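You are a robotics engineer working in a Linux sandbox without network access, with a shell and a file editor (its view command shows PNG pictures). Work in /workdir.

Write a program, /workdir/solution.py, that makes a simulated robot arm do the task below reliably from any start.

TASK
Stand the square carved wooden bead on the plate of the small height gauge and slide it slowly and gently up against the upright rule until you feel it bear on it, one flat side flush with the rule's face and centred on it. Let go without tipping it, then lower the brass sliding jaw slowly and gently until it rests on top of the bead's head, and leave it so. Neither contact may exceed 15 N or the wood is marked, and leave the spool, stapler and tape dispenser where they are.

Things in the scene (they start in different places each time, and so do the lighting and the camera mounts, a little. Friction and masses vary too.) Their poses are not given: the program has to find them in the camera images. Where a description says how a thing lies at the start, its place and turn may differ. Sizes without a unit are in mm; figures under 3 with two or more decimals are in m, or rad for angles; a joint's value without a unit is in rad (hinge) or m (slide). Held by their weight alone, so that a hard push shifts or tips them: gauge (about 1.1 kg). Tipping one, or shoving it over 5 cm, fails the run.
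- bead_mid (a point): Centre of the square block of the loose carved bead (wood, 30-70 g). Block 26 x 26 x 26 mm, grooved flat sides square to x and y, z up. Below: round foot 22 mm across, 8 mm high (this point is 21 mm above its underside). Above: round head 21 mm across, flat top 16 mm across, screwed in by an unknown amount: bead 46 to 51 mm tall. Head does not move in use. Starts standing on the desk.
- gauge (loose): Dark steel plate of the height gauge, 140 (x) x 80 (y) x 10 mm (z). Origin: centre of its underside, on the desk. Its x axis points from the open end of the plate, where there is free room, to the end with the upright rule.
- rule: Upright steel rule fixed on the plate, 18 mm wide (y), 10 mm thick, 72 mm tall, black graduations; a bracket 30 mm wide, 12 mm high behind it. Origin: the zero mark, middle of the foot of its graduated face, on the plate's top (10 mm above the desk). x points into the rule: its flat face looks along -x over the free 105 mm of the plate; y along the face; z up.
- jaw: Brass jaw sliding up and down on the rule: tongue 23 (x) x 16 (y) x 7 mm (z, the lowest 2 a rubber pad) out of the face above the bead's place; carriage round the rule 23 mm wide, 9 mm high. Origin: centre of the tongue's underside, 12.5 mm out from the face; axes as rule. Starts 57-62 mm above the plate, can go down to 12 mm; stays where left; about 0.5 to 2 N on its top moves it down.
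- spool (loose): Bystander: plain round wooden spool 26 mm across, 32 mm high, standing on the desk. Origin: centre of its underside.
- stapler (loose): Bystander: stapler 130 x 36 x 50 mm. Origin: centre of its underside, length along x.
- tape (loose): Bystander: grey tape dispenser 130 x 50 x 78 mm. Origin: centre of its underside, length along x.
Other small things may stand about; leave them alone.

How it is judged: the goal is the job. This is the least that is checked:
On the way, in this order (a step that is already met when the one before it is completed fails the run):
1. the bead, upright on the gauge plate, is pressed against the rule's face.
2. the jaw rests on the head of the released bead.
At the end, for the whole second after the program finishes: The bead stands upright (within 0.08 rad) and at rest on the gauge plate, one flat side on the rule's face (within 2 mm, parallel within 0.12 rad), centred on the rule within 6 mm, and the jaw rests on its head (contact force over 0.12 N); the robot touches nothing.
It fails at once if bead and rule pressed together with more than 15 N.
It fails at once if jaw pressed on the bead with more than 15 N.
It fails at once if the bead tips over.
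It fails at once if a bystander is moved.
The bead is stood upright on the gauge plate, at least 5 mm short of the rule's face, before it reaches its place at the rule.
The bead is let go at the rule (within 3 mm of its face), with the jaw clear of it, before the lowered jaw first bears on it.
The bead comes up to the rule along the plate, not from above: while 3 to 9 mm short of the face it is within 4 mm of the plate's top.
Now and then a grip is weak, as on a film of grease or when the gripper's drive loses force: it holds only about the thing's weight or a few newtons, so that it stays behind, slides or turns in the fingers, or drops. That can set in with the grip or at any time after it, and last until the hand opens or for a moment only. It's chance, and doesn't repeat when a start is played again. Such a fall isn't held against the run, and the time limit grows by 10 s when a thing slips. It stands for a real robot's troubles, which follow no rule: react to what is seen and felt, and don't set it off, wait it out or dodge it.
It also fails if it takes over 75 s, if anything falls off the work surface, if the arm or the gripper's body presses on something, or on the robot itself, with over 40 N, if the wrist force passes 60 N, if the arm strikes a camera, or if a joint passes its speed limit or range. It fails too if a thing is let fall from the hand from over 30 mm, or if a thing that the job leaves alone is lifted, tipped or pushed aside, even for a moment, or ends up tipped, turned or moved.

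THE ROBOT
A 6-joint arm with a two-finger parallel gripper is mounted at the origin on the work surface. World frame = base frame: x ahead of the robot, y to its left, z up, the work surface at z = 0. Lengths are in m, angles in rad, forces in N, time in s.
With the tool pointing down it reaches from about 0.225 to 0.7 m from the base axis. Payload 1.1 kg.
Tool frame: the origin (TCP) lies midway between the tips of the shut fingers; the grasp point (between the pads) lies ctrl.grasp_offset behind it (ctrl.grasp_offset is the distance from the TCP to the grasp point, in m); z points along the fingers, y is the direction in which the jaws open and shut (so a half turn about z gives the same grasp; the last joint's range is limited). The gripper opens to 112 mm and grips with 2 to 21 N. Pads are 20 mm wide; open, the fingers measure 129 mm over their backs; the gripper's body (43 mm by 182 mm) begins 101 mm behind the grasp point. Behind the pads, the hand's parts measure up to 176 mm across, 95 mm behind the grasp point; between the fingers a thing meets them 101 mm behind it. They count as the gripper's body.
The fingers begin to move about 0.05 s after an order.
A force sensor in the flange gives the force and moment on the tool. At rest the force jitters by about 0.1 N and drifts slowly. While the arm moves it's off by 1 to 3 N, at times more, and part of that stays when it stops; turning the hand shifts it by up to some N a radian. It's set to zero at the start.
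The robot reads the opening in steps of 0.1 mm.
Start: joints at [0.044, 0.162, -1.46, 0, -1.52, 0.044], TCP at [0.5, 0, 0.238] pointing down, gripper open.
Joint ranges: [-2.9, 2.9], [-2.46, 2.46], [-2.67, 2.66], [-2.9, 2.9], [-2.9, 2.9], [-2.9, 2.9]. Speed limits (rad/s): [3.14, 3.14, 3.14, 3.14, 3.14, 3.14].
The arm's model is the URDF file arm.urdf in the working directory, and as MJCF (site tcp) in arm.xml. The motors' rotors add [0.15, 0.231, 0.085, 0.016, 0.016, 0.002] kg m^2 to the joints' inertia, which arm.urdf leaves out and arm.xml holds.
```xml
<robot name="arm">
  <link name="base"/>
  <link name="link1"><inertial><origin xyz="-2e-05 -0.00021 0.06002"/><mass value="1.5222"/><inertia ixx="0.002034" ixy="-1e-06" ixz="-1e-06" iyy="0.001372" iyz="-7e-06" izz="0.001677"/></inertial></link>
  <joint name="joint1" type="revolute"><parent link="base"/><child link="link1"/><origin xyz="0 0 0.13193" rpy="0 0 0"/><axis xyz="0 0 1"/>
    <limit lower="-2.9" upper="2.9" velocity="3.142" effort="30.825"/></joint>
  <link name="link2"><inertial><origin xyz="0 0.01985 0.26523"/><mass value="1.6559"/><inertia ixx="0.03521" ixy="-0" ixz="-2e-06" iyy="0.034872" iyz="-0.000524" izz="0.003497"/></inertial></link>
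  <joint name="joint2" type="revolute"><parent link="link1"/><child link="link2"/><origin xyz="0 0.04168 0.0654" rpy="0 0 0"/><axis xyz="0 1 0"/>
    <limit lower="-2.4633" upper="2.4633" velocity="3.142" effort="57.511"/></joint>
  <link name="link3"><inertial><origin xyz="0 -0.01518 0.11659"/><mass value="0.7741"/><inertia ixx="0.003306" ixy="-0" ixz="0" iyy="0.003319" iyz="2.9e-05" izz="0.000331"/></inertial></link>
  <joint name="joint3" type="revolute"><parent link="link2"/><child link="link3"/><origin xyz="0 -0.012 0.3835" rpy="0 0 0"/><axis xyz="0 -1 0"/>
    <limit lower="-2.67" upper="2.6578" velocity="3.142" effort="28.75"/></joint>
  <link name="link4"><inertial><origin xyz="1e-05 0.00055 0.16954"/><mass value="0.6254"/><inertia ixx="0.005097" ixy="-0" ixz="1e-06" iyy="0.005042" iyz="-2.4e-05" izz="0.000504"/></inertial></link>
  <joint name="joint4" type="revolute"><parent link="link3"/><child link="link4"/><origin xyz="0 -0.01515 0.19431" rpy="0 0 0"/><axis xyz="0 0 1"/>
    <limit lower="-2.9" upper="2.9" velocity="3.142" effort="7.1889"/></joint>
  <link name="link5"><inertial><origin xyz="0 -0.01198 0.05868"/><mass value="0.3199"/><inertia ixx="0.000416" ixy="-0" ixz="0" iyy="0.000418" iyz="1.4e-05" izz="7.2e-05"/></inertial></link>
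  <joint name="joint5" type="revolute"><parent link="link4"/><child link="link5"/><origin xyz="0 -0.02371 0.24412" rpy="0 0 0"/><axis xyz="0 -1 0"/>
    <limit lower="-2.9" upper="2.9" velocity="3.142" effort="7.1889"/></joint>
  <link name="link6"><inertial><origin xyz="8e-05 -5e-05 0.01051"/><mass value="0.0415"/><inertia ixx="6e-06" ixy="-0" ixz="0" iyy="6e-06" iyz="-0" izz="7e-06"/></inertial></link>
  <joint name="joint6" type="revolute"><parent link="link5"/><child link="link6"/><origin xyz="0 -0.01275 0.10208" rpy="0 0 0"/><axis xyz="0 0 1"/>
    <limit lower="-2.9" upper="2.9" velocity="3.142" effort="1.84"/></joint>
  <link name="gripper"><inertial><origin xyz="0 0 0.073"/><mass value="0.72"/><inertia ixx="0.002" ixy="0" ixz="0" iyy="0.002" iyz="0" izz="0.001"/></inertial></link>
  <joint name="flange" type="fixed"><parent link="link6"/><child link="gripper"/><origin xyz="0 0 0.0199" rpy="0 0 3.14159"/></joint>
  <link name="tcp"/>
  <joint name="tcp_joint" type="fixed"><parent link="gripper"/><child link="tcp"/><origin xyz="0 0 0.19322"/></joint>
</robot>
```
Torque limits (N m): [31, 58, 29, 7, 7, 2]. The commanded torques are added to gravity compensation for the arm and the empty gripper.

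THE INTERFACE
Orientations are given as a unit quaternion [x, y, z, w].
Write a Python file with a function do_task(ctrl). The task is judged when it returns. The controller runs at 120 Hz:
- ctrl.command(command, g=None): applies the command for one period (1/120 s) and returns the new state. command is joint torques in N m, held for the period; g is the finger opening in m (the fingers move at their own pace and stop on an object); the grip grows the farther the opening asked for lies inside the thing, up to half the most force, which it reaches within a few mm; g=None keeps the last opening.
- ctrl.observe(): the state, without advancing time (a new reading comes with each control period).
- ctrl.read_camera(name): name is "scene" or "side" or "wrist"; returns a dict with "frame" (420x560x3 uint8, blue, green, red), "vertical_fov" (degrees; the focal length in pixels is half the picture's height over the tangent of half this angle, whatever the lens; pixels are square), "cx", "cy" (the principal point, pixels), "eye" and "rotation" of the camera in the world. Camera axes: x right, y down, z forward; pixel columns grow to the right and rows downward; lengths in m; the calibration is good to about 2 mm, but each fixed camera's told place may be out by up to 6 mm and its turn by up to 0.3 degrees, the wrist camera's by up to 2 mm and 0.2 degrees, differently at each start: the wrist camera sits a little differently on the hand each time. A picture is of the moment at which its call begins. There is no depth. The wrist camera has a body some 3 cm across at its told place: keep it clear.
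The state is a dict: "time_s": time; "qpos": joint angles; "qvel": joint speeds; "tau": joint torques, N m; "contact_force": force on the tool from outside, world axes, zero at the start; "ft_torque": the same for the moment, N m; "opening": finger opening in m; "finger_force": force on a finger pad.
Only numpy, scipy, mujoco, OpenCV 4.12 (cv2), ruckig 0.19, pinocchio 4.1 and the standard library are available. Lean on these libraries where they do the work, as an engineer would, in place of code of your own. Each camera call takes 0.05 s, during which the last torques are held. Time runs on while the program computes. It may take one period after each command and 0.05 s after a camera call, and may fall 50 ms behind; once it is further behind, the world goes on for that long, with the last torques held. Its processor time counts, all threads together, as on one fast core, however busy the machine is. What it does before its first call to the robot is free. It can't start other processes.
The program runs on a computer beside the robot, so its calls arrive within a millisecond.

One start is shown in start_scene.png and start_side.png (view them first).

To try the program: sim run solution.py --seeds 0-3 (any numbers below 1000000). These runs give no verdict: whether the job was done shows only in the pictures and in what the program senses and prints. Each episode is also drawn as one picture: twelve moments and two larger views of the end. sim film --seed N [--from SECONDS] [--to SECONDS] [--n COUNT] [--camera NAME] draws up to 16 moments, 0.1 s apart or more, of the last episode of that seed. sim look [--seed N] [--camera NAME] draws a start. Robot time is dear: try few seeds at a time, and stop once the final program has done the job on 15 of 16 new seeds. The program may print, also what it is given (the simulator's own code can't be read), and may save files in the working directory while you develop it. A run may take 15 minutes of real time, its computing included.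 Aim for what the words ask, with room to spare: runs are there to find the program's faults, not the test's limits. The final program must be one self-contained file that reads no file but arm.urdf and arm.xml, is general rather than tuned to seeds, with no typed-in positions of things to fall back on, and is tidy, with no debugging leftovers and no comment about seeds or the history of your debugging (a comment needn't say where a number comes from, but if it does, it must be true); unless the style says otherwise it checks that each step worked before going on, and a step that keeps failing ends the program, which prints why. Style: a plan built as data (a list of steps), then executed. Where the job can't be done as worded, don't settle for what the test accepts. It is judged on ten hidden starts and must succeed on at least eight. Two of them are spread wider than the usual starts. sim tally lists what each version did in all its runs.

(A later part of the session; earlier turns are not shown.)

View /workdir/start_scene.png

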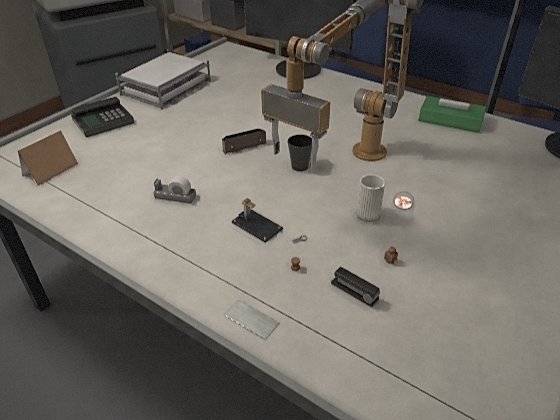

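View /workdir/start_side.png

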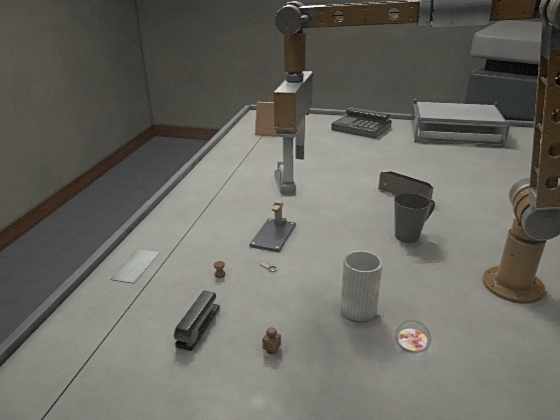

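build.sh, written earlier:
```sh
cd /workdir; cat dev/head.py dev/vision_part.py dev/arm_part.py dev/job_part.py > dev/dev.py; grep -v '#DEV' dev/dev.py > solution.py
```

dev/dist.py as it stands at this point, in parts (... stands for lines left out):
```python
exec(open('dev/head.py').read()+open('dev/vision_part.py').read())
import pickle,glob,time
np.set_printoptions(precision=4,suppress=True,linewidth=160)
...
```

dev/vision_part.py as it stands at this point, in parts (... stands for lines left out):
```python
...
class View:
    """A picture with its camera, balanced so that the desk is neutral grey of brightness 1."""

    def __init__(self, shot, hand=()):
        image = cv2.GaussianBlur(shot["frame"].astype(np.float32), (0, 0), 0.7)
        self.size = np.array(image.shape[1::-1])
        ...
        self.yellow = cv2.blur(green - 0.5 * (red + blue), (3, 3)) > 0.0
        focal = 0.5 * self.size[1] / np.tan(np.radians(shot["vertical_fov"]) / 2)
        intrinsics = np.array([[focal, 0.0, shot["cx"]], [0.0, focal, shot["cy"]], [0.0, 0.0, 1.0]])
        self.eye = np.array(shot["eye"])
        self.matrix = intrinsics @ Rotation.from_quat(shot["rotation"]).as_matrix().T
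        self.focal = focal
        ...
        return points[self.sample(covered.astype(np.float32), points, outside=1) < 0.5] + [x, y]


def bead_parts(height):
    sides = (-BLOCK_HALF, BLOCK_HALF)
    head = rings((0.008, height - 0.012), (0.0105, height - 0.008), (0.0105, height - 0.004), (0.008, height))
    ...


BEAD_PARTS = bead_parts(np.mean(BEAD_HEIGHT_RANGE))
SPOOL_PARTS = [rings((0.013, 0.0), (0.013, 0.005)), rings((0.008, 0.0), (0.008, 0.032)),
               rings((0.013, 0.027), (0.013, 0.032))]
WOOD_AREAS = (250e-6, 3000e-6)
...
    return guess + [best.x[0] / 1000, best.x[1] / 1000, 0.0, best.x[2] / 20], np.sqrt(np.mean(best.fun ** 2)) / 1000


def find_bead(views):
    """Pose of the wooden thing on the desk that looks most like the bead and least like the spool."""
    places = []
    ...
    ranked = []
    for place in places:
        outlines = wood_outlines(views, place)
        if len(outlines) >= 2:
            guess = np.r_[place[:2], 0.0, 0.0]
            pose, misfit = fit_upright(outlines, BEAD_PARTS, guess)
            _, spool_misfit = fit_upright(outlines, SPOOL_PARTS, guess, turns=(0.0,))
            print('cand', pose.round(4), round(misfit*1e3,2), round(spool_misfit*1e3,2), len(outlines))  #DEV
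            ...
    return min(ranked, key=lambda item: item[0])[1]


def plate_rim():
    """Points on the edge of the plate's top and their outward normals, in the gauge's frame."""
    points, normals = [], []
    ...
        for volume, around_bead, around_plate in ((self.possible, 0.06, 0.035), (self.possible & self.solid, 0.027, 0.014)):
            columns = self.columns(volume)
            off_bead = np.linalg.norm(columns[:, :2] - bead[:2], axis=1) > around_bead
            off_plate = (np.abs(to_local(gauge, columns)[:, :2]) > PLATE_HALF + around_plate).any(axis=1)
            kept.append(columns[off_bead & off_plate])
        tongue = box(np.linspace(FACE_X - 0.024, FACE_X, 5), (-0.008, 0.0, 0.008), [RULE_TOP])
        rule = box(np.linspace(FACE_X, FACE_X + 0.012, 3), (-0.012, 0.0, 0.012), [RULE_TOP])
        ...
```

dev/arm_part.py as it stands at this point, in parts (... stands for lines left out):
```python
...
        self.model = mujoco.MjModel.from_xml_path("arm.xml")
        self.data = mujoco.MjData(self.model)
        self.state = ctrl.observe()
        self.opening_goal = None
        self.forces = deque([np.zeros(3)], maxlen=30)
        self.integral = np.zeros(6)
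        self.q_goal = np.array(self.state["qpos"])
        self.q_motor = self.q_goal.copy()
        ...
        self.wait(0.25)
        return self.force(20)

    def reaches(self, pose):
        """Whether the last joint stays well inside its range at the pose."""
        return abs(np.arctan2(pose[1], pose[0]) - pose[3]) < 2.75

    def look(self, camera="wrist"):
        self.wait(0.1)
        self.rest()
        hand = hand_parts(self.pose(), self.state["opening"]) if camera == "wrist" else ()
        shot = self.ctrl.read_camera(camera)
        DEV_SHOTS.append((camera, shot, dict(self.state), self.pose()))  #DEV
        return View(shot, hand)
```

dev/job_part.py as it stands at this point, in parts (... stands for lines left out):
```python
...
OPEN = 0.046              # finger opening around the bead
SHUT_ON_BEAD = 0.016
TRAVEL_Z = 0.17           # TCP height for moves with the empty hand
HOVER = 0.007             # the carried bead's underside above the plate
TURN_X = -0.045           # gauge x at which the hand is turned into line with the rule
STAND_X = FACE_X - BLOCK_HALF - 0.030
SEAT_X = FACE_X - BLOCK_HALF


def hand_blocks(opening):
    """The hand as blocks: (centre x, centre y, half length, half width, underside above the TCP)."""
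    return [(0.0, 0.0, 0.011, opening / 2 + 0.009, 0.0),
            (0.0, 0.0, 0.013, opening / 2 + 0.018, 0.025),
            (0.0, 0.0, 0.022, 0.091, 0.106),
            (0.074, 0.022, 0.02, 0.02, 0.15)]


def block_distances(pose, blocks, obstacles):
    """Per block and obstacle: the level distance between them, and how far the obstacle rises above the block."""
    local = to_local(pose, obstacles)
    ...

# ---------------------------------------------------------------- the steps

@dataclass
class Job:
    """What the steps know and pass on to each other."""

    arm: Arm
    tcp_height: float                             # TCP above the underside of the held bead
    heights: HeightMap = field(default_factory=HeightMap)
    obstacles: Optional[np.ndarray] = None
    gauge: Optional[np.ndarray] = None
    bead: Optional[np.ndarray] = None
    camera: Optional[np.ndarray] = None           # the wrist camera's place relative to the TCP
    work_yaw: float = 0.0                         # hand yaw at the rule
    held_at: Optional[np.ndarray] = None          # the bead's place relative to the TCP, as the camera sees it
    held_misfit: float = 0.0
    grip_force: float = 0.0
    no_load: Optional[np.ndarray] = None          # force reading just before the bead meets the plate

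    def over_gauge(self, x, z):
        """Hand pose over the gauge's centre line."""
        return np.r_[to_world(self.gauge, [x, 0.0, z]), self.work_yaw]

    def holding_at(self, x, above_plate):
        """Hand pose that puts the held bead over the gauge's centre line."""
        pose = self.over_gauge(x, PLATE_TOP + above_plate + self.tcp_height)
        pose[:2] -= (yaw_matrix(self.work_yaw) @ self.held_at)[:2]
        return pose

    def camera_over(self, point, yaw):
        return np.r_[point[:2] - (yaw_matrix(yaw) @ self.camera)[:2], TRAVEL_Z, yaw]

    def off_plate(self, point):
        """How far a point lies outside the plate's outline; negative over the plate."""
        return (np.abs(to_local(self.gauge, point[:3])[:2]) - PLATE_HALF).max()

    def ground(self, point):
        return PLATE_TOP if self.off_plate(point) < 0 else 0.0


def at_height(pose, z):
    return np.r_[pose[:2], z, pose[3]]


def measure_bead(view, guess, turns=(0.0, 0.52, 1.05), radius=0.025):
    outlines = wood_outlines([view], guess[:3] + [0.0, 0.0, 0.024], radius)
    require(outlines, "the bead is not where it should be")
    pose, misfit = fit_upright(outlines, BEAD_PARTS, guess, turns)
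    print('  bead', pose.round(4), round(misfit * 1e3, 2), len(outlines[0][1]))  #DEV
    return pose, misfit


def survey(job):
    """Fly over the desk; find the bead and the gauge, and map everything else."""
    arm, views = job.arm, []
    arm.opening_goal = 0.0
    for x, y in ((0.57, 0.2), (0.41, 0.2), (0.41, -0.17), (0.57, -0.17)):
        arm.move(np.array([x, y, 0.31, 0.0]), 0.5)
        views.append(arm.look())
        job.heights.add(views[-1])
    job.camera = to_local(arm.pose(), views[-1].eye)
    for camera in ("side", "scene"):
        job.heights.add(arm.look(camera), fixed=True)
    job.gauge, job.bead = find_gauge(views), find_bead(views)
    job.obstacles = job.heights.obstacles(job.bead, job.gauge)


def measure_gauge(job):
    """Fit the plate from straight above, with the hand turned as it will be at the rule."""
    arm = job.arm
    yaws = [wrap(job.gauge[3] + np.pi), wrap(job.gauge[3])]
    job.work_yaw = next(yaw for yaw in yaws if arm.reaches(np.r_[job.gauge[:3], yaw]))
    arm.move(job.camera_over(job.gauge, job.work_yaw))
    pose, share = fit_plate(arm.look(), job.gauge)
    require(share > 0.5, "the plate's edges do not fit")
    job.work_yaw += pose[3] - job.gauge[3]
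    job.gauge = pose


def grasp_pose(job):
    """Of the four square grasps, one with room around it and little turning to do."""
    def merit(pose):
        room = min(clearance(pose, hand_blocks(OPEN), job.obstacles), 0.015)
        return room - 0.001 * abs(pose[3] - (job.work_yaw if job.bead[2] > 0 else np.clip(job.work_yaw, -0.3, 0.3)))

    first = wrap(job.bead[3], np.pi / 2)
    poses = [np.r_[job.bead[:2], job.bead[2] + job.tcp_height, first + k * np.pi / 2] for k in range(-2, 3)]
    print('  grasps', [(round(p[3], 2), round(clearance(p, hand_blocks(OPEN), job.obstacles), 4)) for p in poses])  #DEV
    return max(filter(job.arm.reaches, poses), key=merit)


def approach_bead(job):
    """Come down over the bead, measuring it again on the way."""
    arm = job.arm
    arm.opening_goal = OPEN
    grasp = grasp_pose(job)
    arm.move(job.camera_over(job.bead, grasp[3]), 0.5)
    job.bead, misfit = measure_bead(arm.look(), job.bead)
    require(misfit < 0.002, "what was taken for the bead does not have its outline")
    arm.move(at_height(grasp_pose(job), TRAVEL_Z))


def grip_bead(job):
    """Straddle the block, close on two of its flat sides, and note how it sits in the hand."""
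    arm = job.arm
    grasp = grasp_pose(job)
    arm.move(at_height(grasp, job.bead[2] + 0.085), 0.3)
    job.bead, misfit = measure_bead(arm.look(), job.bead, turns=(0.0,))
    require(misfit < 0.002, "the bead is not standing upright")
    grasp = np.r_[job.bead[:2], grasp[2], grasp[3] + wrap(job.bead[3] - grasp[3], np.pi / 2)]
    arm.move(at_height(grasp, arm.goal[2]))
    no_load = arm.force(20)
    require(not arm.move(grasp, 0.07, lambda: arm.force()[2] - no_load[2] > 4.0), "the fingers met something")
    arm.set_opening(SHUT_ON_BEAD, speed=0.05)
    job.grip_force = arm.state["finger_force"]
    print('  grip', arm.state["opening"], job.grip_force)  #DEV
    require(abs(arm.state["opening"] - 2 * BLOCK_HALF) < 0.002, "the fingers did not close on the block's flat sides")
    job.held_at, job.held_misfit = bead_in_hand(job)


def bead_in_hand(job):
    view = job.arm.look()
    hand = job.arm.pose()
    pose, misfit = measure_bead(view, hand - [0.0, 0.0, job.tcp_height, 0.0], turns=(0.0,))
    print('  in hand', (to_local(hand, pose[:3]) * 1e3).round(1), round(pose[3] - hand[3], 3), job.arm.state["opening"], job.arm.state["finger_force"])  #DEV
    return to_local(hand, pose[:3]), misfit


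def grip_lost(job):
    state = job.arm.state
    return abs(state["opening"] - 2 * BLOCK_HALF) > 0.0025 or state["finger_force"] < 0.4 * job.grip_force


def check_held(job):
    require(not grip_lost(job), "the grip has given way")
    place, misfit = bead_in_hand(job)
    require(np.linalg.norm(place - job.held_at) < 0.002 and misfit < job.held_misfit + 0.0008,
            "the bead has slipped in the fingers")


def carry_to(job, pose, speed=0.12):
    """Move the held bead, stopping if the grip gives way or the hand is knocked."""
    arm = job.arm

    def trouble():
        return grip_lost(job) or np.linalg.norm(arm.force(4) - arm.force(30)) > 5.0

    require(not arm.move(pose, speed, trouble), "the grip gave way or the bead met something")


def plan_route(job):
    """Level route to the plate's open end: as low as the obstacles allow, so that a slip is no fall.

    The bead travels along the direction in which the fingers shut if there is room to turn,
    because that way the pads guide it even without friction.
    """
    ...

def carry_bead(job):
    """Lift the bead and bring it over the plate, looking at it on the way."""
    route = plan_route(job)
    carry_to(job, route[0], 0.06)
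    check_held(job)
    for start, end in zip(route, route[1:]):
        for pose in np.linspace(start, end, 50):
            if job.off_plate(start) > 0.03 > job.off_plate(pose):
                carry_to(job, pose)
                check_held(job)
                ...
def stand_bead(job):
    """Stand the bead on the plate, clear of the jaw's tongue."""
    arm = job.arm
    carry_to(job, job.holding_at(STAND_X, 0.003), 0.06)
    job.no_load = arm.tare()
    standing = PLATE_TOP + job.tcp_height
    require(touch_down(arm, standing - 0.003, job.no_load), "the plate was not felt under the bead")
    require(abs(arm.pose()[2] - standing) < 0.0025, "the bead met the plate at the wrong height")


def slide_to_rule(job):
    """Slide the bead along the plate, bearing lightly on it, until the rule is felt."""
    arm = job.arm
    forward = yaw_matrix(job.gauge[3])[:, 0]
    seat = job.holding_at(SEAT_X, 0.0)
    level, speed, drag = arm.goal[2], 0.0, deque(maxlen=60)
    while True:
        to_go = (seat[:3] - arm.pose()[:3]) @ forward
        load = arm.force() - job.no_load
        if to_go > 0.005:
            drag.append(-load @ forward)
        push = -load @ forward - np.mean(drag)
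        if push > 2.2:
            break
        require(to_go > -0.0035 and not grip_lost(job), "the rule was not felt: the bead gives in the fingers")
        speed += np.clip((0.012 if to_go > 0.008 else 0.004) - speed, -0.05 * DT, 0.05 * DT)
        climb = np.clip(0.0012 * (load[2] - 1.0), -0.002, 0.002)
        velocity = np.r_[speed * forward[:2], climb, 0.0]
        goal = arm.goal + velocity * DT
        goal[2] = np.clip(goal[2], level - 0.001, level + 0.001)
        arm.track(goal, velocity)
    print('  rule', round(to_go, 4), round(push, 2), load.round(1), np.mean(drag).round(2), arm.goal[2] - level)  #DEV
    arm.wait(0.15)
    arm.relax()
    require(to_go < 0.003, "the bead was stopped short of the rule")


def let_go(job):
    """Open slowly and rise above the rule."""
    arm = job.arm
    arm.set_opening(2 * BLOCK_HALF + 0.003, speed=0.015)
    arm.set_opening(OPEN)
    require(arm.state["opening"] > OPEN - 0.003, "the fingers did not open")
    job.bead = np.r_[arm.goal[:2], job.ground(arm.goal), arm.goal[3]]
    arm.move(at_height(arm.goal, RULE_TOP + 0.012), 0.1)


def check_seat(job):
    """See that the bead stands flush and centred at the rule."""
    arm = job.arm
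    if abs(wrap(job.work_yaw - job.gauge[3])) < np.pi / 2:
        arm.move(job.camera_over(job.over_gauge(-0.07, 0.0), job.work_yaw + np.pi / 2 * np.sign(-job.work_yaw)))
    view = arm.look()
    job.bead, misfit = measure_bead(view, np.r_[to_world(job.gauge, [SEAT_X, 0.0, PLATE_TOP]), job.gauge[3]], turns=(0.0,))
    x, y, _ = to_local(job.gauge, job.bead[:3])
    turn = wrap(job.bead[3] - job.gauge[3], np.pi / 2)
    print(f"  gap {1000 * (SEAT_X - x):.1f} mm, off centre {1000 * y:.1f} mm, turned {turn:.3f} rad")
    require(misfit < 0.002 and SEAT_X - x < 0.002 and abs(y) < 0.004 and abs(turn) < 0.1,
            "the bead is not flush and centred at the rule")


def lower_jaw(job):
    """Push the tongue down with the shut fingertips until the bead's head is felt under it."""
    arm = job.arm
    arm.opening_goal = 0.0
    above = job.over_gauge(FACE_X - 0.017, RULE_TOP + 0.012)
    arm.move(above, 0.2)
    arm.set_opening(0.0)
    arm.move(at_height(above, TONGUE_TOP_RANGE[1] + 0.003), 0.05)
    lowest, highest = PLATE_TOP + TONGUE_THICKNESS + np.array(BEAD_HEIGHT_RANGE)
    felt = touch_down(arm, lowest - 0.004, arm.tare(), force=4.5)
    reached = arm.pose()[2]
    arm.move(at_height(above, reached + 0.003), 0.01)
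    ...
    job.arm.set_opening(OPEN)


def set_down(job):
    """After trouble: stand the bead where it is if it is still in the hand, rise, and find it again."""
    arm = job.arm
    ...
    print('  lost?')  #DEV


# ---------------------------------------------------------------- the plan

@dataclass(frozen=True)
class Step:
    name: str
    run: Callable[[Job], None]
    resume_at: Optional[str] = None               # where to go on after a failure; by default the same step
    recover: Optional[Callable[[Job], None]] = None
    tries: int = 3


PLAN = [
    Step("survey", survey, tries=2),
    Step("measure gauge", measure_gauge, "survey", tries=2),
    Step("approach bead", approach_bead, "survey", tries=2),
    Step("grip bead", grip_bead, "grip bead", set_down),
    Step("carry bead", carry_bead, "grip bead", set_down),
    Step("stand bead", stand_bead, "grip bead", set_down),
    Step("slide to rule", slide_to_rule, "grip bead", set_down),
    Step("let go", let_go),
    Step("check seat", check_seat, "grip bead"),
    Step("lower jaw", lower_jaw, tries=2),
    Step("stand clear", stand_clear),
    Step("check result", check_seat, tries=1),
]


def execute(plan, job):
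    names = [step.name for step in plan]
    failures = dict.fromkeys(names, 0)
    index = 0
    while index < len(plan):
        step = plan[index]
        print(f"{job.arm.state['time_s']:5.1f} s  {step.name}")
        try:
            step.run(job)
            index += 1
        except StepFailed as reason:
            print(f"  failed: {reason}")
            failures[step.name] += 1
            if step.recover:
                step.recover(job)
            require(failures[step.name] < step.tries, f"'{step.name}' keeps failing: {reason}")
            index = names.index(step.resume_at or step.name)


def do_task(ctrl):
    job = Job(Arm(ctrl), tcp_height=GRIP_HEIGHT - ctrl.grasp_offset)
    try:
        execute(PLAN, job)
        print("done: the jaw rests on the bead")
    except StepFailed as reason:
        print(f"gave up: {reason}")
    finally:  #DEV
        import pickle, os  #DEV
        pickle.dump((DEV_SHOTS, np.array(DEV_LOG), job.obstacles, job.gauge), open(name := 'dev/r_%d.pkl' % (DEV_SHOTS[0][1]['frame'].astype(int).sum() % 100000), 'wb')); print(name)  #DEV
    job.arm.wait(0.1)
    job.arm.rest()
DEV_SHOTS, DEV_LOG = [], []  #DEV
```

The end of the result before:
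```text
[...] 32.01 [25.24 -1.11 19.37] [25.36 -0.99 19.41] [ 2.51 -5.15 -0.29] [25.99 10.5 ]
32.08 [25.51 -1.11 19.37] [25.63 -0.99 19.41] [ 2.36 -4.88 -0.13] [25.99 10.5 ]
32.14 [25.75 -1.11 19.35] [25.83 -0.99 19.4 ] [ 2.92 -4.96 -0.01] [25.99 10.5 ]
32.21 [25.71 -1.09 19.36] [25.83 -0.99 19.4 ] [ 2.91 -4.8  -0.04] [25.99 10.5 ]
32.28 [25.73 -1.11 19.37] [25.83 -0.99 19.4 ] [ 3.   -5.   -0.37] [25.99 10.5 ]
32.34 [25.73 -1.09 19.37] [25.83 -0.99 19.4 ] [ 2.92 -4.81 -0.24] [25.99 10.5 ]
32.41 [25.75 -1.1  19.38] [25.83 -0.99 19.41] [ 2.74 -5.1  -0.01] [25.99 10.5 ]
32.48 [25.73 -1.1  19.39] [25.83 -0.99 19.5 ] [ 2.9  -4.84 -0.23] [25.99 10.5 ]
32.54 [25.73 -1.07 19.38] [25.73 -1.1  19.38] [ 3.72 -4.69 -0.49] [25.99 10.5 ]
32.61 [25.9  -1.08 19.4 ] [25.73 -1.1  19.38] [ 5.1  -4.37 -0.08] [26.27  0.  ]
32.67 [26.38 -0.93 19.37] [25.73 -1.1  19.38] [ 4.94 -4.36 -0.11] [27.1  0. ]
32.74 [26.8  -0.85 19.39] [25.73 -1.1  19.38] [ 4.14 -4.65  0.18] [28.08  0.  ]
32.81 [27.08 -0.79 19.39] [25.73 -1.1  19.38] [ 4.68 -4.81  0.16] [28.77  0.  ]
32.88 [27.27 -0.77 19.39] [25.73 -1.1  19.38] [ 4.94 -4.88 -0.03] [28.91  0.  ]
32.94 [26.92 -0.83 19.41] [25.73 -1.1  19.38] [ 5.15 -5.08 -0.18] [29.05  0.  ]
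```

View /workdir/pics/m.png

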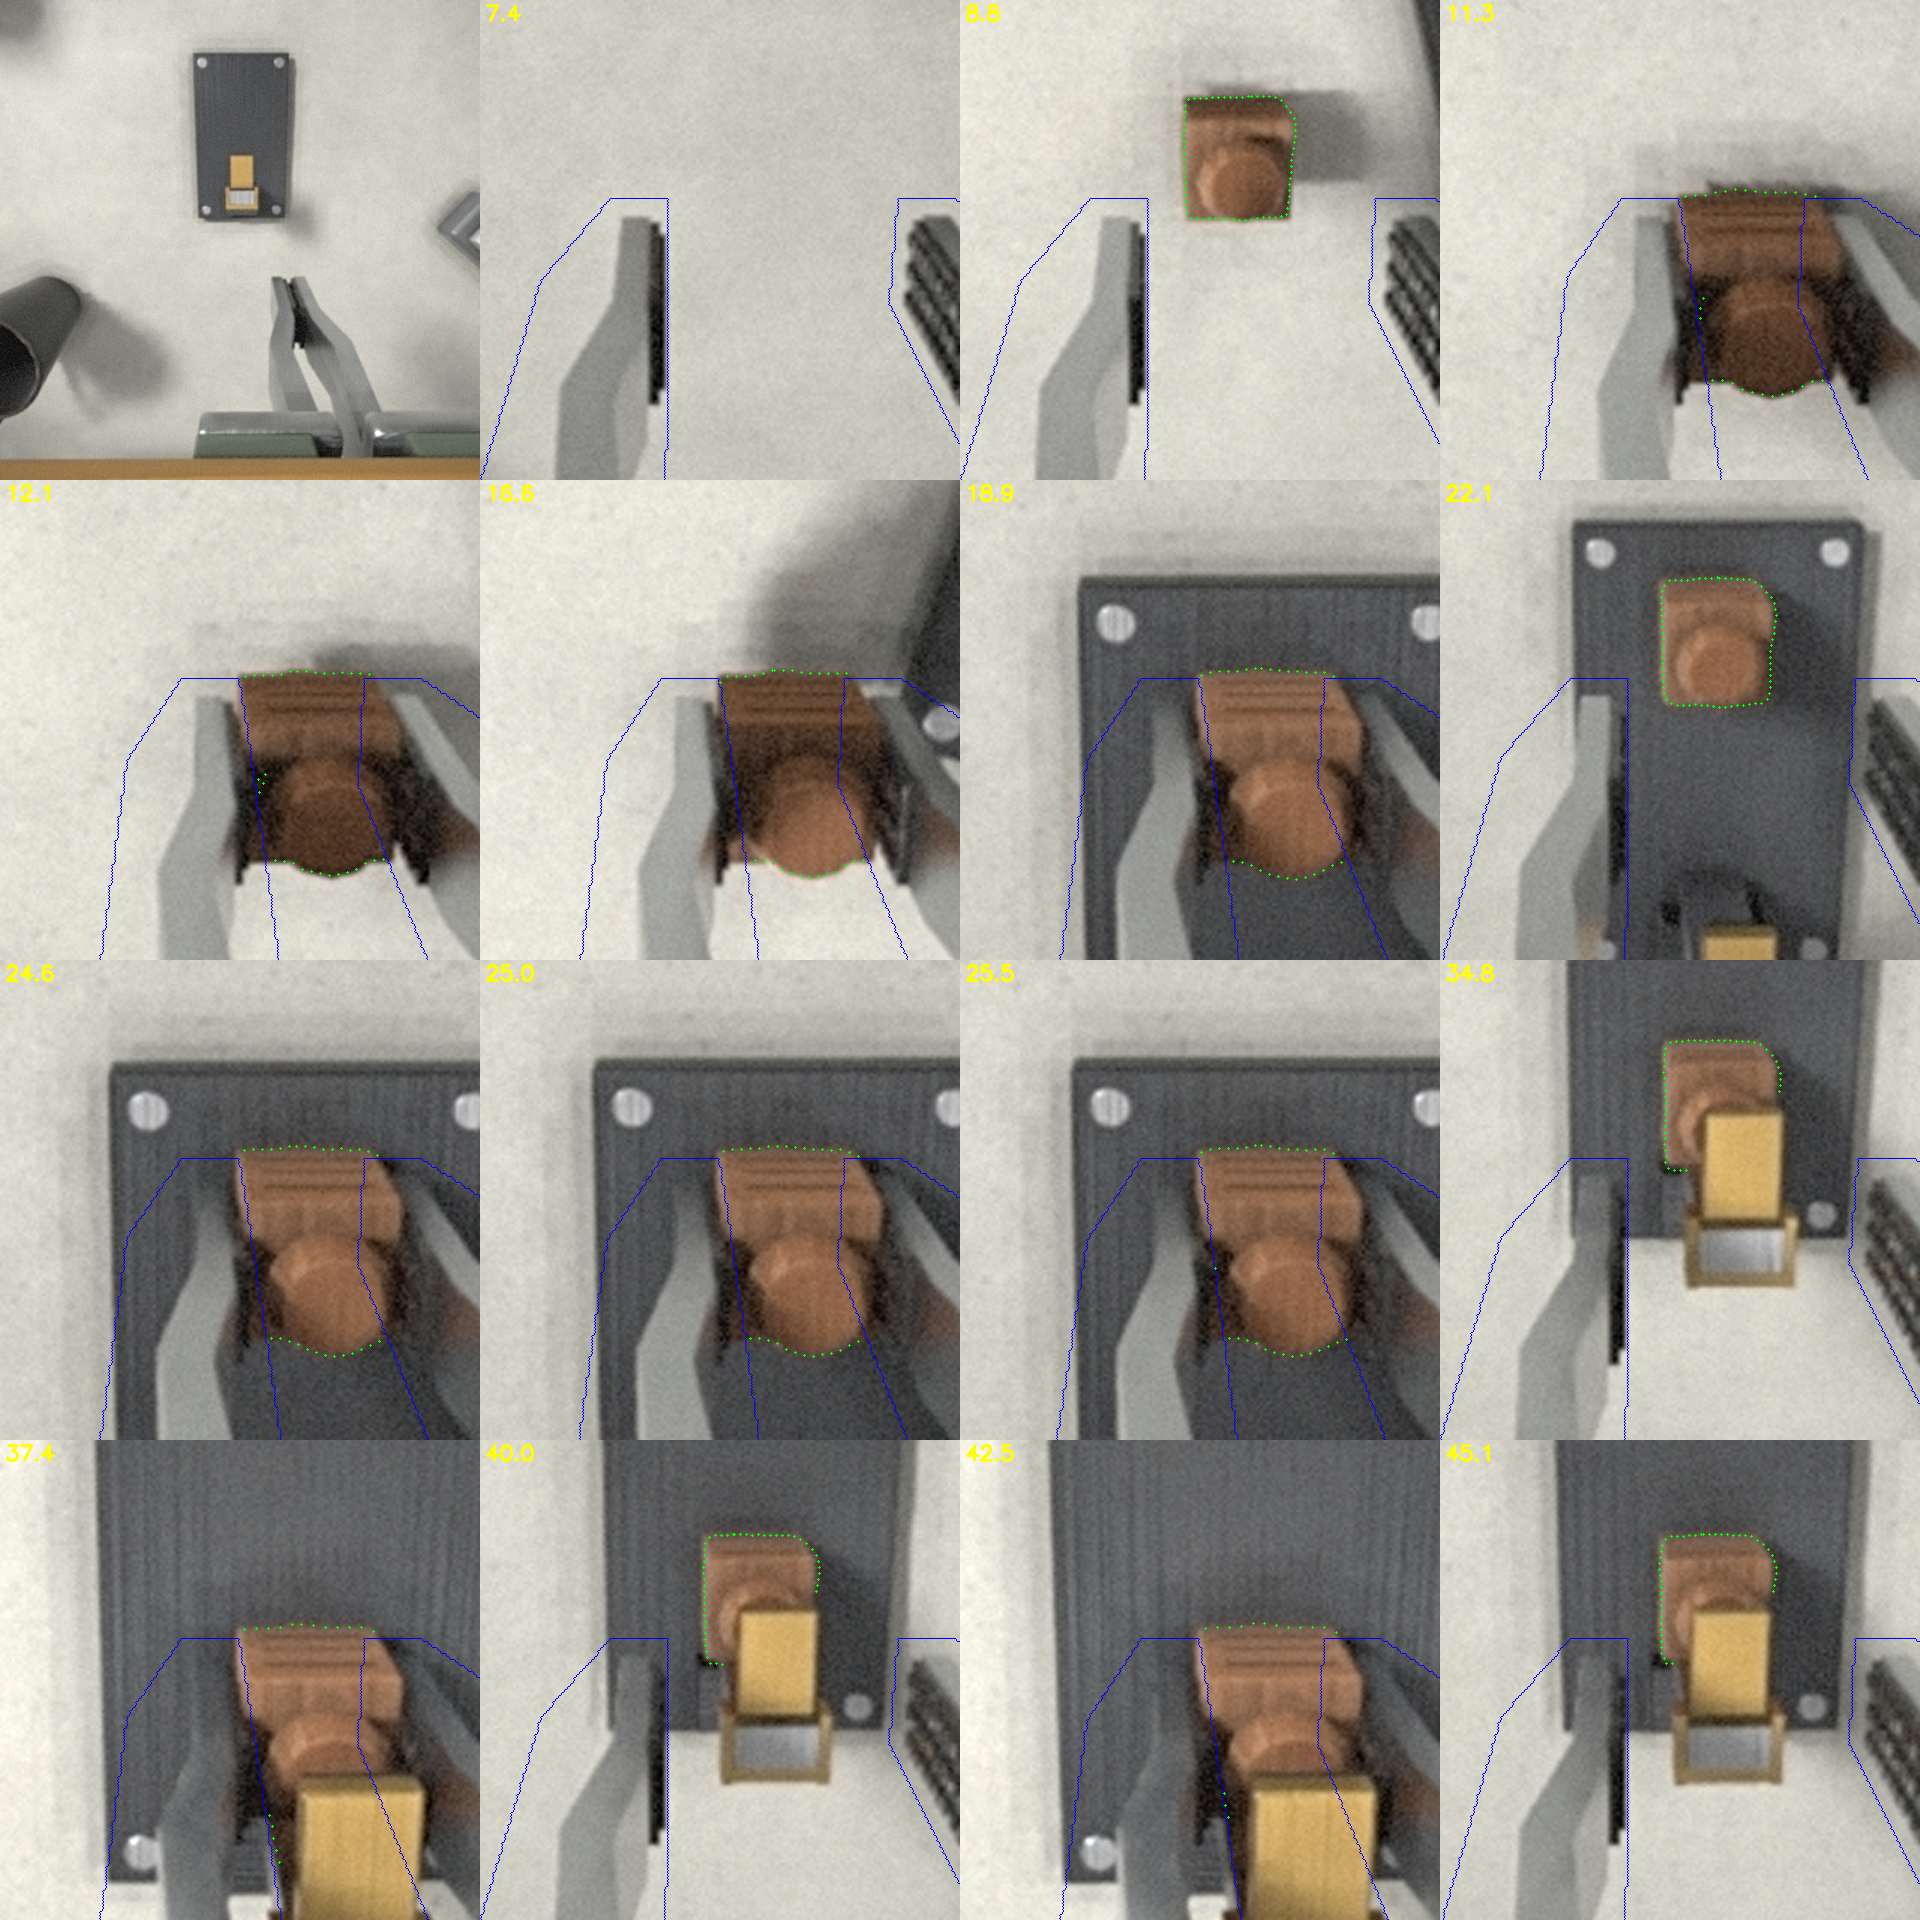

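```bash
cd /workdir; python - <<'E'
def rep(s,a,b):
    assert s.count(a)==1,(a,s.count(a)); return s.replace(a,b)
def between(s,a,b,new):
    i=s.index(a);j=s.index(b,i);return s[:i]+new+s[j:]
s=open('dev/head.py').read()
s=rep(s,"def box(",'''def off_plate(gauge, point):
    """How far a point lies outside the plate's outline; negative over the plate."""
    return (np.abs(to_local(gauge, point[..., :3])[..., :2]) - PLATE_HALF).max(axis=-1)


def ground(gauge, point):
    return PLATE_TOP if off_plate(gauge, point) < 0 else 0.0


def at_height(pose, z):
    return np.r_[pose[:2], z, pose[3]]


def box(''')
open('dev/head.py','w').write(s)

s=open('dev/vision_part.py').read()
s=rep(s,"def __init__(self, shot, hand=()):","def __init__(self, shot, hand=(), eye_error=0.0):")
s=rep(s,'np.array(shot["eye"])','np.array(shot["eye"]) - eye_error')
s=between(s,"def bead_parts","SPOOL_PARTS",'''BEAD_PARTS = [rings((0.011, 0.0), (0.011, BLOCK_Z[0])),
              box((-BLOCK_HALF, BLOCK_HALF), (-BLOCK_HALF, BLOCK_HALF), BLOCK_Z),
              rings((0.008, 0.0365), (0.0105, 0.0405), (0.0105, 0.0445), (0.008, 0.0485))]
''')
s=rep(s,"def find_bead(views):","def find_bead(views, gauge):")
s=rep(s,"""if len(outlines) >= 2:
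            guess = np.r_[place[:2], 0.0, 0.0]""","""if sum(len(outline) for _, outline in outlines) >= 60:
            guess = np.r_[place[:2], ground(gauge, place), 0.0]""")
s=rep(s,"            off_plate = (np.abs(to_local(gauge, columns)[:, :2]) > PLATE_HALF + around_plate).any(axis=1)\n","")
s=rep(s,"off_bead & off_plate]","off_bead & (off_plate(gauge, columns) > around_plate)]")
s=rep(s,"def plate_rim():",'''def measure_bead(view, guess, turns=(0.0, 0.52, 1.05)):
    """Pose of the bead from one close picture, provided that it stands upright near the guess."""
    outlines = wood_outlines([view], guess[:3] + [0.0, 0.0, 0.024], radius=0.035)
    require(outlines, "the bead is not where it should be")
    pose, misfit = fit_upright(outlines, BEAD_PARTS, guess, turns)
    print('  bead', pose.round(4), round(misfit * 1e3, 2), len(outlines[0][1]))  #DEV
    require(misfit < 0.0017, "the outline is not that of an upright bead")
    return pose


def held_edges(view, hand):
    """Where the wood between the fingers seems to begin and end along the hand's x axis."""
    along = np.linspace(-0.04, 0.04, 321)
    strip = box(along, (-0.003, 0.0, 0.003), [0.02]).reshape(-1, 3, 3)
    profile = view.sample(view.warmth, view.project(to_world(hand, strip))).mean(axis=1)
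    level = np.median(profile[np.abs(along) < 0.01])
    require(level > 0.06, "there is no bead between the fingers")
    bare = along[profile < 0.4 * level]
    return np.array([bare[bare < 0].max(initial=along[0]), bare[bare > 0].min(initial=along[-1])])


def plate_rim():''')
open('dev/vision_part.py','w').write(s)

s=open('dev/arm_part.py').read()
s=rep(s,"        self.opening_goal = None\n","        self.opening_goal = None\n        self.mount_error = np.zeros(3)\n")
s=between(s,"    def reaches","    def look",'''    @staticmethod
    def yaw_range(point):
        """The hand yaws at a place that keep the last joint inside its range."""
        return np.arctan2(point[1], point[0]) + 0.04 + np.array([-2.8, 2.8])

    def reaches(self, pose):
        low, high = self.yaw_range(pose)
        return low < pose[3] < high

''')
s=s[:s.index("    def look")]+'''    def look(self, camera="wrist"):
        self.wait(0.1)
        self.rest()
        pose, shot = self.pose(), self.ctrl.read_camera(camera)
        DEV_SHOTS.append((camera, shot, dict(self.state), pose))  #DEV
        if camera != "wrist":
            return View(shot)
        return View(shot, hand_parts(pose, self.state["opening"]), yaw_matrix(pose[3]) @ self.mount_error)


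'''
open('dev/arm_part.py','w').write(s)

s=open('dev/job_part.py').read()
s=between(s,"    return [(0.0, 0.0, 0.011","def block_distances",'''    blocks = [(0.0, 0.0, 0.022, 0.091, 0.106), (0.074, 0.022, 0.02, 0.02, 0.15)]
    for side in (-1.0, 1.0):
        blocks.append((0.0, side * (opening / 2 + 0.0045), 0.011, 0.0045, 0.0))
        blocks.append((0.0, side * (opening / 2 + 0.009), 0.013, 0.009, 0.025))
    return blocks


''')
s=rep(s,"HOVER = 0.007 ","LOOK_RADII = (0.26, 0.71) # comfortable distances from the base at that height\nHOVER = 0.007 ")
s=between(s,"@dataclass\nclass Job","def plan_route",'''@dataclass
class Job:
    """What the steps know and pass on to each other."""

    arm: Arm
    tcp_height: float                             # TCP above the underside of the held bead
    heights: HeightMap = field(default_factory=HeightMap)
    obstacles: Optional[np.ndarray] = None
    gauge: Optional[np.ndarray] = None
    bead: Optional[np.ndarray] = None             # where the bead last stood free
    camera: Optional[np.ndarray] = None           # the wrist camera's place relative to the TCP
    facing: float = np.pi                         # hand yaw at the rule, relative to the gauge
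    held_x: float = 0.0                           # the held bead's offset along the pads
    edges: Optional[np.ndarray] = None            # held_edges() just after gripping
    grip_force: float = 0.0
    no_load: Optional[np.ndarray] = None          # force reading just before the bead meets the plate

    @property
    def work_yaw(self):
        return wrap(self.gauge[3] + self.facing)

    def over_gauge(self, x, z):
        """Hand pose over the gauge's centre line."""
        return np.r_[to_world(self.gauge, [x, 0.0, z]), self.work_yaw]

    def holding_at(self, x, above_plate):
        """Hand pose that puts the held bead over the gauge's centre line."""
        return self.over_gauge(x - np.cos(self.facing) * self.held_x, PLATE_TOP + above_plate + self.tcp_height)

    def camera_over(self, point, yaw):
        """Hand pose that puts the wrist camera over a point, or as near to it as the arm can."""
        place = point[:2] - (yaw_matrix(yaw) @ self.camera)[:2]
        place *= np.clip(np.linalg.norm(place), *LOOK_RADII) / np.linalg.norm(place)
        return np.r_[place, TRAVEL_Z, np.clip(yaw, *self.arm.yaw_range(place))]

    def bead_is_lined_up(self):
        """Whether the bead was taken up so near its seat that it only has to be slid up again."""
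        x, y, _ = to_local(self.gauge, self.bead[:3])
        return STAND_X - 0.01 < x < FACE_X and abs(y) < 0.01 and abs(self.arm.goal[3] - self.work_yaw) < 0.3


def survey(job):
    """Fly over the desk; find the bead and the gauge, and map everything else."""
    arm, views = job.arm, []
    arm.opening_goal = 0.0
    if arm.goal[2] < TRAVEL_Z:
        arm.move(at_height(arm.goal, TRAVEL_Z))
    for x, y in ((0.57, 0.21), (0.42, 0.21), (0.42, -0.17), (0.57, -0.17)):
        arm.move(np.array([x, y, 0.31, 0.0]), 0.5)
        views.append(arm.look())
        job.heights.add(views[-1])
    job.camera = to_local(arm.pose(), views[-1].eye)
    for camera in ("side", "scene"):
        job.heights.add(arm.look(camera), fixed=True)
    job.gauge = find_gauge(views)
    job.bead = find_bead(views, job.gauge)
    job.obstacles = job.heights.obstacles(job.bead, job.gauge)


def measure_gauge(job):
    """Fit the plate from straight above, twice, a quarter turn apart: the difference is the camera's mount error."""
    arm = job.arm
    job.facing = np.pi
    if not all(arm.reaches(job.over_gauge(x, 0.0)) for x in (TURN_X, FACE_X)):
        job.facing = 0.0
    fits, turns = [], []
    for yaw in (job.work_yaw - np.copysign(np.pi / 2, job.work_yaw), job.work_yaw):
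        arm.move(job.camera_over(job.gauge, yaw))
        pose, share = fit_plate(arm.look(), job.gauge)
        require(share > 0.5, "the plate's edges do not fit")
        fits.append(pose)
        turns.append(yaw_matrix(arm.goal[3])[:2, :2])
    error = np.linalg.solve(turns[0] - turns[1], fits[0][:2] - fits[1][:2])
    print('  mount', error.round(4))  #DEV
    error = np.clip(error, -0.003, 0.003)
    arm.mount_error[:2] += error
    job.gauge = np.r_[fits[1][:2] - turns[1] @ error, 0.0, (fits[0][3] + fits[1][3]) / 2]


def grasp_pose(job):
    """Of the four square grasps, one with room around it and little turning to do afterwards."""
    next_yaw = job.work_yaw if job.bead[2] > 0 else 0.0

    def merit(pose):
        return min(clearance(pose, hand_blocks(OPEN), job.obstacles), 0.015) - 0.002 * abs(pose[3] - next_yaw)

    first = wrap(job.bead[3], np.pi / 2)
    poses = [np.r_[job.bead[:2], job.bead[2] + job.tcp_height, first + k * np.pi / 2] for k in range(-2, 3)]
    print('  grasps', np.array([(p[3], 1e3 * clearance(p, hand_blocks(OPEN), job.obstacles)) for p in poses[1:4]]).round(1).tolist())  #DEV
    return max(filter(job.arm.reaches, poses), key=merit)


def approach_bead(job):
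    """Measure the bead from straight above, then bring the open hand over it."""
    arm = job.arm
    arm.opening_goal = OPEN
    arm.move(job.camera_over(job.bead, grasp_pose(job)[3]), 0.5)
    job.bead = measure_bead(arm.look(), job.bead)
    arm.move(at_height(grasp_pose(job), TRAVEL_Z))


def aim_at_bead(job):
    """Measure the bead from close by and line the fingers up with two of its flat sides."""
    arm = job.arm
    above = at_height(arm.goal, RULE_TOP + 0.012)
    arm.move(at_height(above, max(above[2], height_needed([above, above], hand_blocks(OPEN), job.obstacles))), 0.3)
    job.bead = measure_bead(arm.look(), job.bead)
    grasp = grasp_pose(job)
    needed = height_needed([arm.goal, grasp], hand_blocks(OPEN), job.obstacles)
    if needed > arm.goal[2]:
        arm.move(at_height(arm.goal, needed + 0.005))
    arm.move(at_height(grasp, arm.goal[2]), 0.2)


def grip_bead(job):
    """Straddle the block, close on it, and note how it sits in the hand."""
    arm = job.arm
    no_load = arm.tare()
    grasp = at_height(arm.goal, job.bead[2] + job.tcp_height)
    require(not arm.move(grasp, 0.07, lambda: arm.force()[2] - no_load[2] > 4.0), "the fingers met something")
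    arm.set_opening(SHUT_ON_BEAD, speed=0.05)
    job.grip_force = arm.state["finger_force"]
    require(abs(arm.state["opening"] - 2 * BLOCK_HALF) < 0.002, "the fingers did not close on the block's flat sides")
    require(job.grip_force > 4.0, "the grip is weak")
    job.held_x = to_local(arm.pose(), job.bead[:3])[0]
    job.edges = held_edges(arm.look(), arm.pose())
    print('  grip', arm.state["opening"], job.grip_force, job.held_x, job.edges)  #DEV


def grip_lost(job):
    state = job.arm.state
    return abs(state["opening"] - 2 * BLOCK_HALF) > 0.0025 or state["finger_force"] < 0.4 * job.grip_force


def check_held(job):
    require(not grip_lost(job), "the grip has given way")
    shift = held_edges(job.arm.look(), job.arm.pose()) - job.edges
    print('  held', round(job.arm.state['time_s'], 1), (shift * 1e3).round(1))  #DEV
    require(np.abs(shift).max() < 0.0017, "the bead has slipped in the fingers")


def carry_to(job, pose, speed=0.12):
    """Move the held bead, stopping if the grip gives way or the hand is knocked."""
    arm = job.arm

    def trouble():
        return grip_lost(job) or np.linalg.norm(arm.force(4) - arm.force(30)) > 5.0

    require(not arm.move(pose, speed, trouble), "the grip gave way or the bead met something")


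''')
s=rep(s,'''    route = plan_route(job)
''','''    if job.bead_is_lined_up():
        return
    route = plan_route(job)
''')
s=rep(s,"job.off_plate(start) > 0.03 > job.off_plate(pose)","off_plate(job.gauge, start) > 0.03 > off_plate(job.gauge, pose)")
s=rep(s,'''    carry_to(job, job.holding_at(STAND_X, 0.003), 0.06)
''','''    x = np.clip(to_local(job.gauge, arm.goal[:3])[0], STAND_X, SEAT_X - 0.012)
    carry_to(job, at_height(arm.goal, PLATE_TOP + 0.0025 + job.tcp_height), 0.04)
    carry_to(job, job.holding_at(x, 0.0025), 0.06)
''')
s=between(s,"def slide_to_rule","def let_go",'''def slide_to_rule(job):
    """Slide the bead along the plate, bearing lightly on it, until the rule is felt."""
    arm = job.arm
    forward = yaw_matrix(job.gauge[3])[:, 0]
    seat = job.holding_at(SEAT_X, 0.0)
    level, speed, drag = arm.pose()[2], 0.0, deque([0.0], maxlen=90)
    arm.relax()
    while True:
        to_go = (seat[:3] - arm.pose()[:3]) @ forward
        load = arm.force() - job.no_load
        if to_go > 0.003:
            drag.append(-load @ forward)
        if -load @ forward - np.mean(drag) > RULE_PUSH or to_go < -0.0025:
            break
        require(not grip_lost(job), "the grip has given way")
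        speed += np.clip((0.012 if to_go > 0.006 else 0.004) - speed, -0.05 * DT, 0.05 * DT)
        climb = np.clip(0.0012 * (load[2] - PLATE_LOAD), -0.002, 0.002)
        velocity = np.r_[speed * forward[:2], climb, 0.0]
        goal = arm.goal + velocity * DT
        goal[2] = np.clip(goal[2], level - 0.001, level + 0.001)
        arm.track(goal, velocity)
    arm.wait(0.2)
    push = (job.no_load - arm.force(30)) @ forward - np.mean(drag)
    arm.relax()
    print(f"  bearing on the rule with {push:.1f} N")
    print('  rule', round(to_go, 4), load.round(1), np.mean(drag).round(2), arm.goal[2] - level)  #DEV
    require(to_go < 0.003, "the bead was stopped short of the rule")
    require(push > 1.2, "the rule was not felt: the bead gives in the fingers")


''')
s=rep(s,"SEAT_X = FACE_X - BLOCK_HALF\n","""SEAT_X = FACE_X - BLOCK_HALF
PLATE_LOAD = 0.8          # how hard the sliding bead is held down on the plate
RULE_PUSH = 2.5           # force over the sliding drag at which the bead bears on the rule
JAW_PUSH = 4.5            # force, well over the jaw's friction, at which it rests on the head
""").replace("force=4.5","force=JAW_PUSH")
s=rep(s,"job.ground(arm.goal), arm.goal[3]]\n    arm.move(at_height(arm.goal, RULE_TOP + 0.012), 0.1)","ground(job.gauge, arm.goal), arm.goal[3]]\n    arm.move(at_height(arm.goal, RULE_TOP + 0.012), 0.1)")
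s=between(s,"def check_seat","def lower_jaw",'''def check_seat(job):
    """See, in one picture of both, that the bead stands flush and centred at the rule."""
    arm = job.arm
    back = arm.goal
    detour = []
    if job.facing == 0.0:
        # The camera is behind the rule and has to be swung round to the open end.
        detour = [at_height(back, TRAVEL_Z), job.camera_over(job.over_gauge(-0.06, 0.0), wrap(job.gauge[3] + np.pi))]
    for pose in detour:
        arm.move(pose)
    view = arm.look()
    for pose in [*detour[:1], back]:
        arm.move(pose)
    gauge, share = fit_plate(view, job.gauge)
    if share > 0.5:
        job.gauge = gauge
    job.bead = measure_bead(view, np.r_[to_world(job.gauge, [SEAT_X, 0.0, PLATE_TOP]), job.gauge[3]], turns=(0.0,))
    x, y, _ = to_local(job.gauge, job.bead[:3])
    turn = wrap(job.bead[3] - job.gauge[3], np.pi / 2)
    print(f"  gap {1000 * (SEAT_X - x):.1f} mm, off centre {1000 * y:.1f} mm, turned {turn:.3f} rad")
    require(SEAT_X - x < 0.002 and abs(y) < 0.004 and abs(turn) < 0.1, "the bead is not flush and centred at the rule")


''')
s=between(s,"def set_down","# ---------------------------------------------------------------- the plan",'''def free_spot(job):
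    """The nearest hand pose under which the bead has firm ground and the fingers room to open."""
    here = job.arm.goal
    if off_plate(job.gauge, here) < 0.010:
        inside = np.clip(to_local(job.gauge, here[:3])[:2], 0.014 - PLATE_HALF, PLATE_HALF - 0.014)
        return np.r_[to_world(job.gauge, [*inside, here[2]]), here[3]]
    blocks = hand_blocks(OPEN) + [(0.0, 0.0, BLOCK_HALF, BLOCK_HALF, -job.tcp_height)]
    for offset in rings(*[(radius, 0.0) for radius in np.arange(0.0, 0.1, 0.01)]):
        spot = here + np.r_[offset, 0.0]
        if off_plate(job.gauge, spot) > 0.02 and clearance(at_height(spot, job.tcp_height), blocks, job.obstacles) > 0.002:
            return spot
    return here


def set_down(job):
    """After trouble: stand the bead nearby if it is still between the fingers, and rise."""
    arm = job.arm
    if SHUT_ON_BEAD + 0.002 < arm.state["opening"] < OPEN - 0.003:
        arm.move(free_spot(job), 0.04)
        no_load = arm.tare()
        standing = at_height(arm.goal, ground(job.gauge, arm.goal) + job.tcp_height)
        arm.move(standing, 0.02, lambda: arm.force()[2] - no_load[2] > 2.5)
    arm.relax()
    let_go(job)


''')
s=between(s,"PLAN = [","def execute",'''PLAN = [
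    Step("survey", survey, tries=2),
    Step("measure gauge", measure_gauge, "survey", tries=2),
    Step("approach bead", approach_bead, "survey", tries=2),
    Step("aim at bead", aim_at_bead, "survey", tries=2),
    Step("grip bead", grip_bead, "aim at bead", set_down),
    Step("carry bead", carry_bead, "aim at bead", set_down),
    Step("stand bead", stand_bead, "aim at bead", set_down),
    Step("slide to rule", slide_to_rule, "aim at bead", set_down),
    Step("let go", let_go),
    Step("check seat", check_seat, "aim at bead"),
    Step("lower jaw", lower_jaw, tries=2),
    Step("stand clear", stand_clear),
    Step("check result", check_seat, tries=1),
]


''')
s=rep(s,"    arm.set_opening(2 * BLOCK_HALF + 0.003, speed=0.015)\n","    arm.set_opening(max(2 * BLOCK_HALF, arm.state[\"opening\"]) + 0.003, speed=0.015)\n")
open('dev/job_part.py','w').write(s)
E
sed -i 's/S\[6:\]/S[7:]/' dev/show.py; sh dev/build.sh; sim run dev/dev.py --seeds 0,14
```

```text
seed 0: ran (38.18 s, 0.28 s of it while the program computed)
  peaks (forces smoothed over 0.04 s; joint_speed as a share of its limit): {'wrist_N': 4.03, 'joint_speed': 0.68}
  printed:
      0.0 s  survey
    plate [ 0.478  -0.1121  0.     -2.1029] -0.0301 0.34 0.85
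    plate [ 0.4742 -0.117   0.     -2.102 ] -0.0275 0.47 0.85
    plate [ 0.4703 -0.1237  0.     -2.1143] -0.0375 0.14 0.64
    cand [ 0.7201  0.1043  0.     -0.2571] 3.57 1.3 2
    cand [ 0.5904  0.2928  0.     -0.7869] 0.94 2.1 2
    cand [ 0.2279  0.2316  0.     -0.1791] 8.14 7.89 2
      4.6 s  measure gauge
    plate [ 0.4752 -0.1138  0.     -2.1006] -0.0023 0.31 1.0
    plate [ 0.4751 -0.1163  0.     -2.1019] -0.0035 0.18 0.9
      mount [-0.0017  0.0005]
      7.4 s  approach bead
      grasps [[-0.8, 23.4], [0.8, 17.2], [2.4, 23.4]]
      bead [ 0.5924  0.292   0.     -0.7941] 0.61 78
      grasps [[-0.8, 21.2], [0.8, 15.1], [2.3, 21.2]]
      9.4 s  aim at bead
      bead [ 0.5928  0.2916  0.     -0.7875] 0.77 82
      grasps [[-0.8, 21.0], [0.8, 14.7], [2.4, 21.0]]
     11.7 s  grip bead
      grip 0.025993 10.499673932790756 0.0010472728634871966 [-0.01775  0.02075]
     14.3 s  carry bead
      routes [(np.float64(0.034), np.float64(0.034)), (np.float64(0.086), np.float64(0.082)), (np.float64(0.038), np.float64(0.034)), (np.float64(0.099), np.float64(0.09)), (0.009, 0.0), (np.float64(0.084), np.float64(0.074)), (np.float64(0.096), np.float64(0.082)), (np.float64(0.048), np.float64(0.034)), (np.float64(0.109), np.float64(0.09)), (np.float64(0.035), np.float64(0.016)), (np.float64(0.115), np.float64(0.09)), (0.025, 0.0)] [array([ 0.593,  0.292,  0.01 , -0.787]), array([ 0.593,  0.292,  0.01 , -0.25 ]), array([ 0.488,  0.122,  0.   , -0.25 ]), array([ 0.499, -0.077,  0.027, -0.25 ]), array([ 0.499, -0.077,  0.027,  1.04 ])]
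      held 15.1 [0. 0.]
      held 19.4 [0.3 0.3]
      held 21.7 [0.  0.3]
     21.7 s  stand bead
      touch True [ 0.4801 -0.1089  0.0196  1.0406] [ 0.1 -0.3  1.9]
     23.9 s  slide to rule
      bearing on the rule with 2.6 N
      rule 0.0015 [1.8 2.2 0.7] 0.28 -9.862889136014186e-06
     27.6 s  let go
     29.6 s  check seat
    plate [ 0.4769 -0.115   0.     -2.1013] -0.0003 0.11 0.89
      bead [ 0.4662 -0.1349  0.01   -2.1242] 0.31 49
      gap -0.6 mm, off centre 0.9 mm, turned -0.023 rad
     29.8 s  lower jaw
      touch True [ 0.4679 -0.1306  0.0636  1.0413] [-0.6 -0.1  4.9]
     36.0 s  stand clear
     36.6 s  check result
    plate [ 0.4768 -0.1151  0.     -2.1028] -0.0008 0.18 0.87
      bead [ 0.4662 -0.1346  0.01   -2.1256] 0.4 38
      gap -0.2 mm, off centre 0.8 mm, turned -0.023 rad
    done: the jaw rests on the bead
    dev/r_21321.pkl
seed 14: ran (45.73 s, 0.14 s of it while the program computed)
  peaks (forces smoothed over 0.04 s; joint_speed as a share of its limit): {'wrist_N': 4.64, 'joint_speed': 0.68}
  printed:
      0.0 s  survey
    plate [ 0.2687  0.2059  0.     -1.4593] -0.0022 1.07 0.15
    plate [ 0.6832 -0.0939  0.     -1.174 ] -0.0175 0.24 0.58
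    cand [ 0.7025  0.1161  0.     -0.1742] 3.9 1.94 2
    cand [0.6221 0.1108 0.     1.3689] 1.94 4.02 4
    cand [0.2287 0.2345 0.     0.5787] 6.98 5.2 2
      4.6 s  measure gauge
    plate [ 0.6834 -0.0953  0.     -1.1717] -0.0166 0.31 0.98
    plate [ 0.684  -0.0959  0.     -1.1756] -0.0259 0.21 0.99
      mount [-0.0006  0.0003]
      7.2 s  approach bead
      grasps [[-1.8, 19.1], [-0.2, 36.7], [1.4, 19.1]]
      bead [0.6224 0.1098 0.     2.94  ] 0.92 79
      grasps [[-1.8, 18.9], [-0.2, 36.4], [1.4, 18.9]]
      9.8 s  aim at bead
      bead [0.6214 0.1097 0.     2.9771] 0.92 79
      grasps [[-1.7, 20.1], [-0.2, 38.5], [1.4, 20.1]]
     10.9 s  grip bead
      grip 0.026132 10.410862863063812 -0.0005296440926868419 [-0.0195   0.02025]
     13.5 s  carry bead
      routes [(0.0, 0.0), (0.01, 0.0)] [array([ 0.621,  0.11 ,  0.01 , -0.165]), array([0.621, 0.11 , 0.01 , 0.27 ]), array([ 0.666, -0.053,  0.027,  0.27 ]), array([ 0.666, -0.053,  0.027,  1.968])]
      held 14.4 [0. 0.]
      held 16.6 [ 0.5 -0.3]
      held 19.0 [-0.3  1. ]
     19.0 s  stand bead
      touch True [ 0.6807 -0.0886  0.0197  1.966 ] [-0.1 -0.1  1.8]
     21.4 s  slide to rule
      bearing on the rule with 0.2 N
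      rule -0.0026 [-0.7  0.7  1. ] 0.56 -2.6194188058076273e-05
      failed: the rule was not felt: the bead gives in the fingers
     28.0 s  aim at bead
      bead [ 0.693  -0.1175  0.01    3.5353] 0.61 49
      grasps [[-1.2, 10.9], [0.4, 1.5], [2.0, 10.9]]
     28.3 s  grip bead
      grip 0.025993 10.49777090549469 0.0001890266528639181 [-0.04     0.02075]
     30.8 s  carry bead
     30.8 s  stand bead
      touch True [ 0.6885 -0.1038  0.0198  1.9693] [-0.2  0.3  1.7]
     32.7 s  slide to rule
      bearing on the rule with 1.8 N
      rule -0.0025 [-1.   2.   1.4] 0.43 6.897745674394606e-05
     35.7 s  let go
     37.7 s  check seat
    plate [ 0.6845 -0.0952  0.     -1.1708] -0.0273 0.31 0.79
      bead [ 0.6945 -0.1177  0.01   -1.1872] 0.62 47
      gap -2.6 mm, off centre 0.5 mm, turned -0.016 rad
     37.9 s  lower jaw
      touch True [ 0.6916 -0.1118  0.0675  1.9708] [-0.5  0.6  4.8]
     43.5 s  stand clear
     44.2 s  check result
    plate [ 0.6846 -0.0954  0.     -1.1718] -0.0285 0.13 0.88
      bead [ 0.6943 -0.1176  0.01   -1.1826] 0.48 42
      gap -2.2 mm, off centre 0.3 mm, turned -0.011 rad
    done: the jaw rests on the bead
    dev/r_80395.pkl
seed 0 drawn, picture: /workdir/pics/film_13_0.png
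seed 14 drawn, picture: /workdir/pics/film_13_14.png
2 run
```

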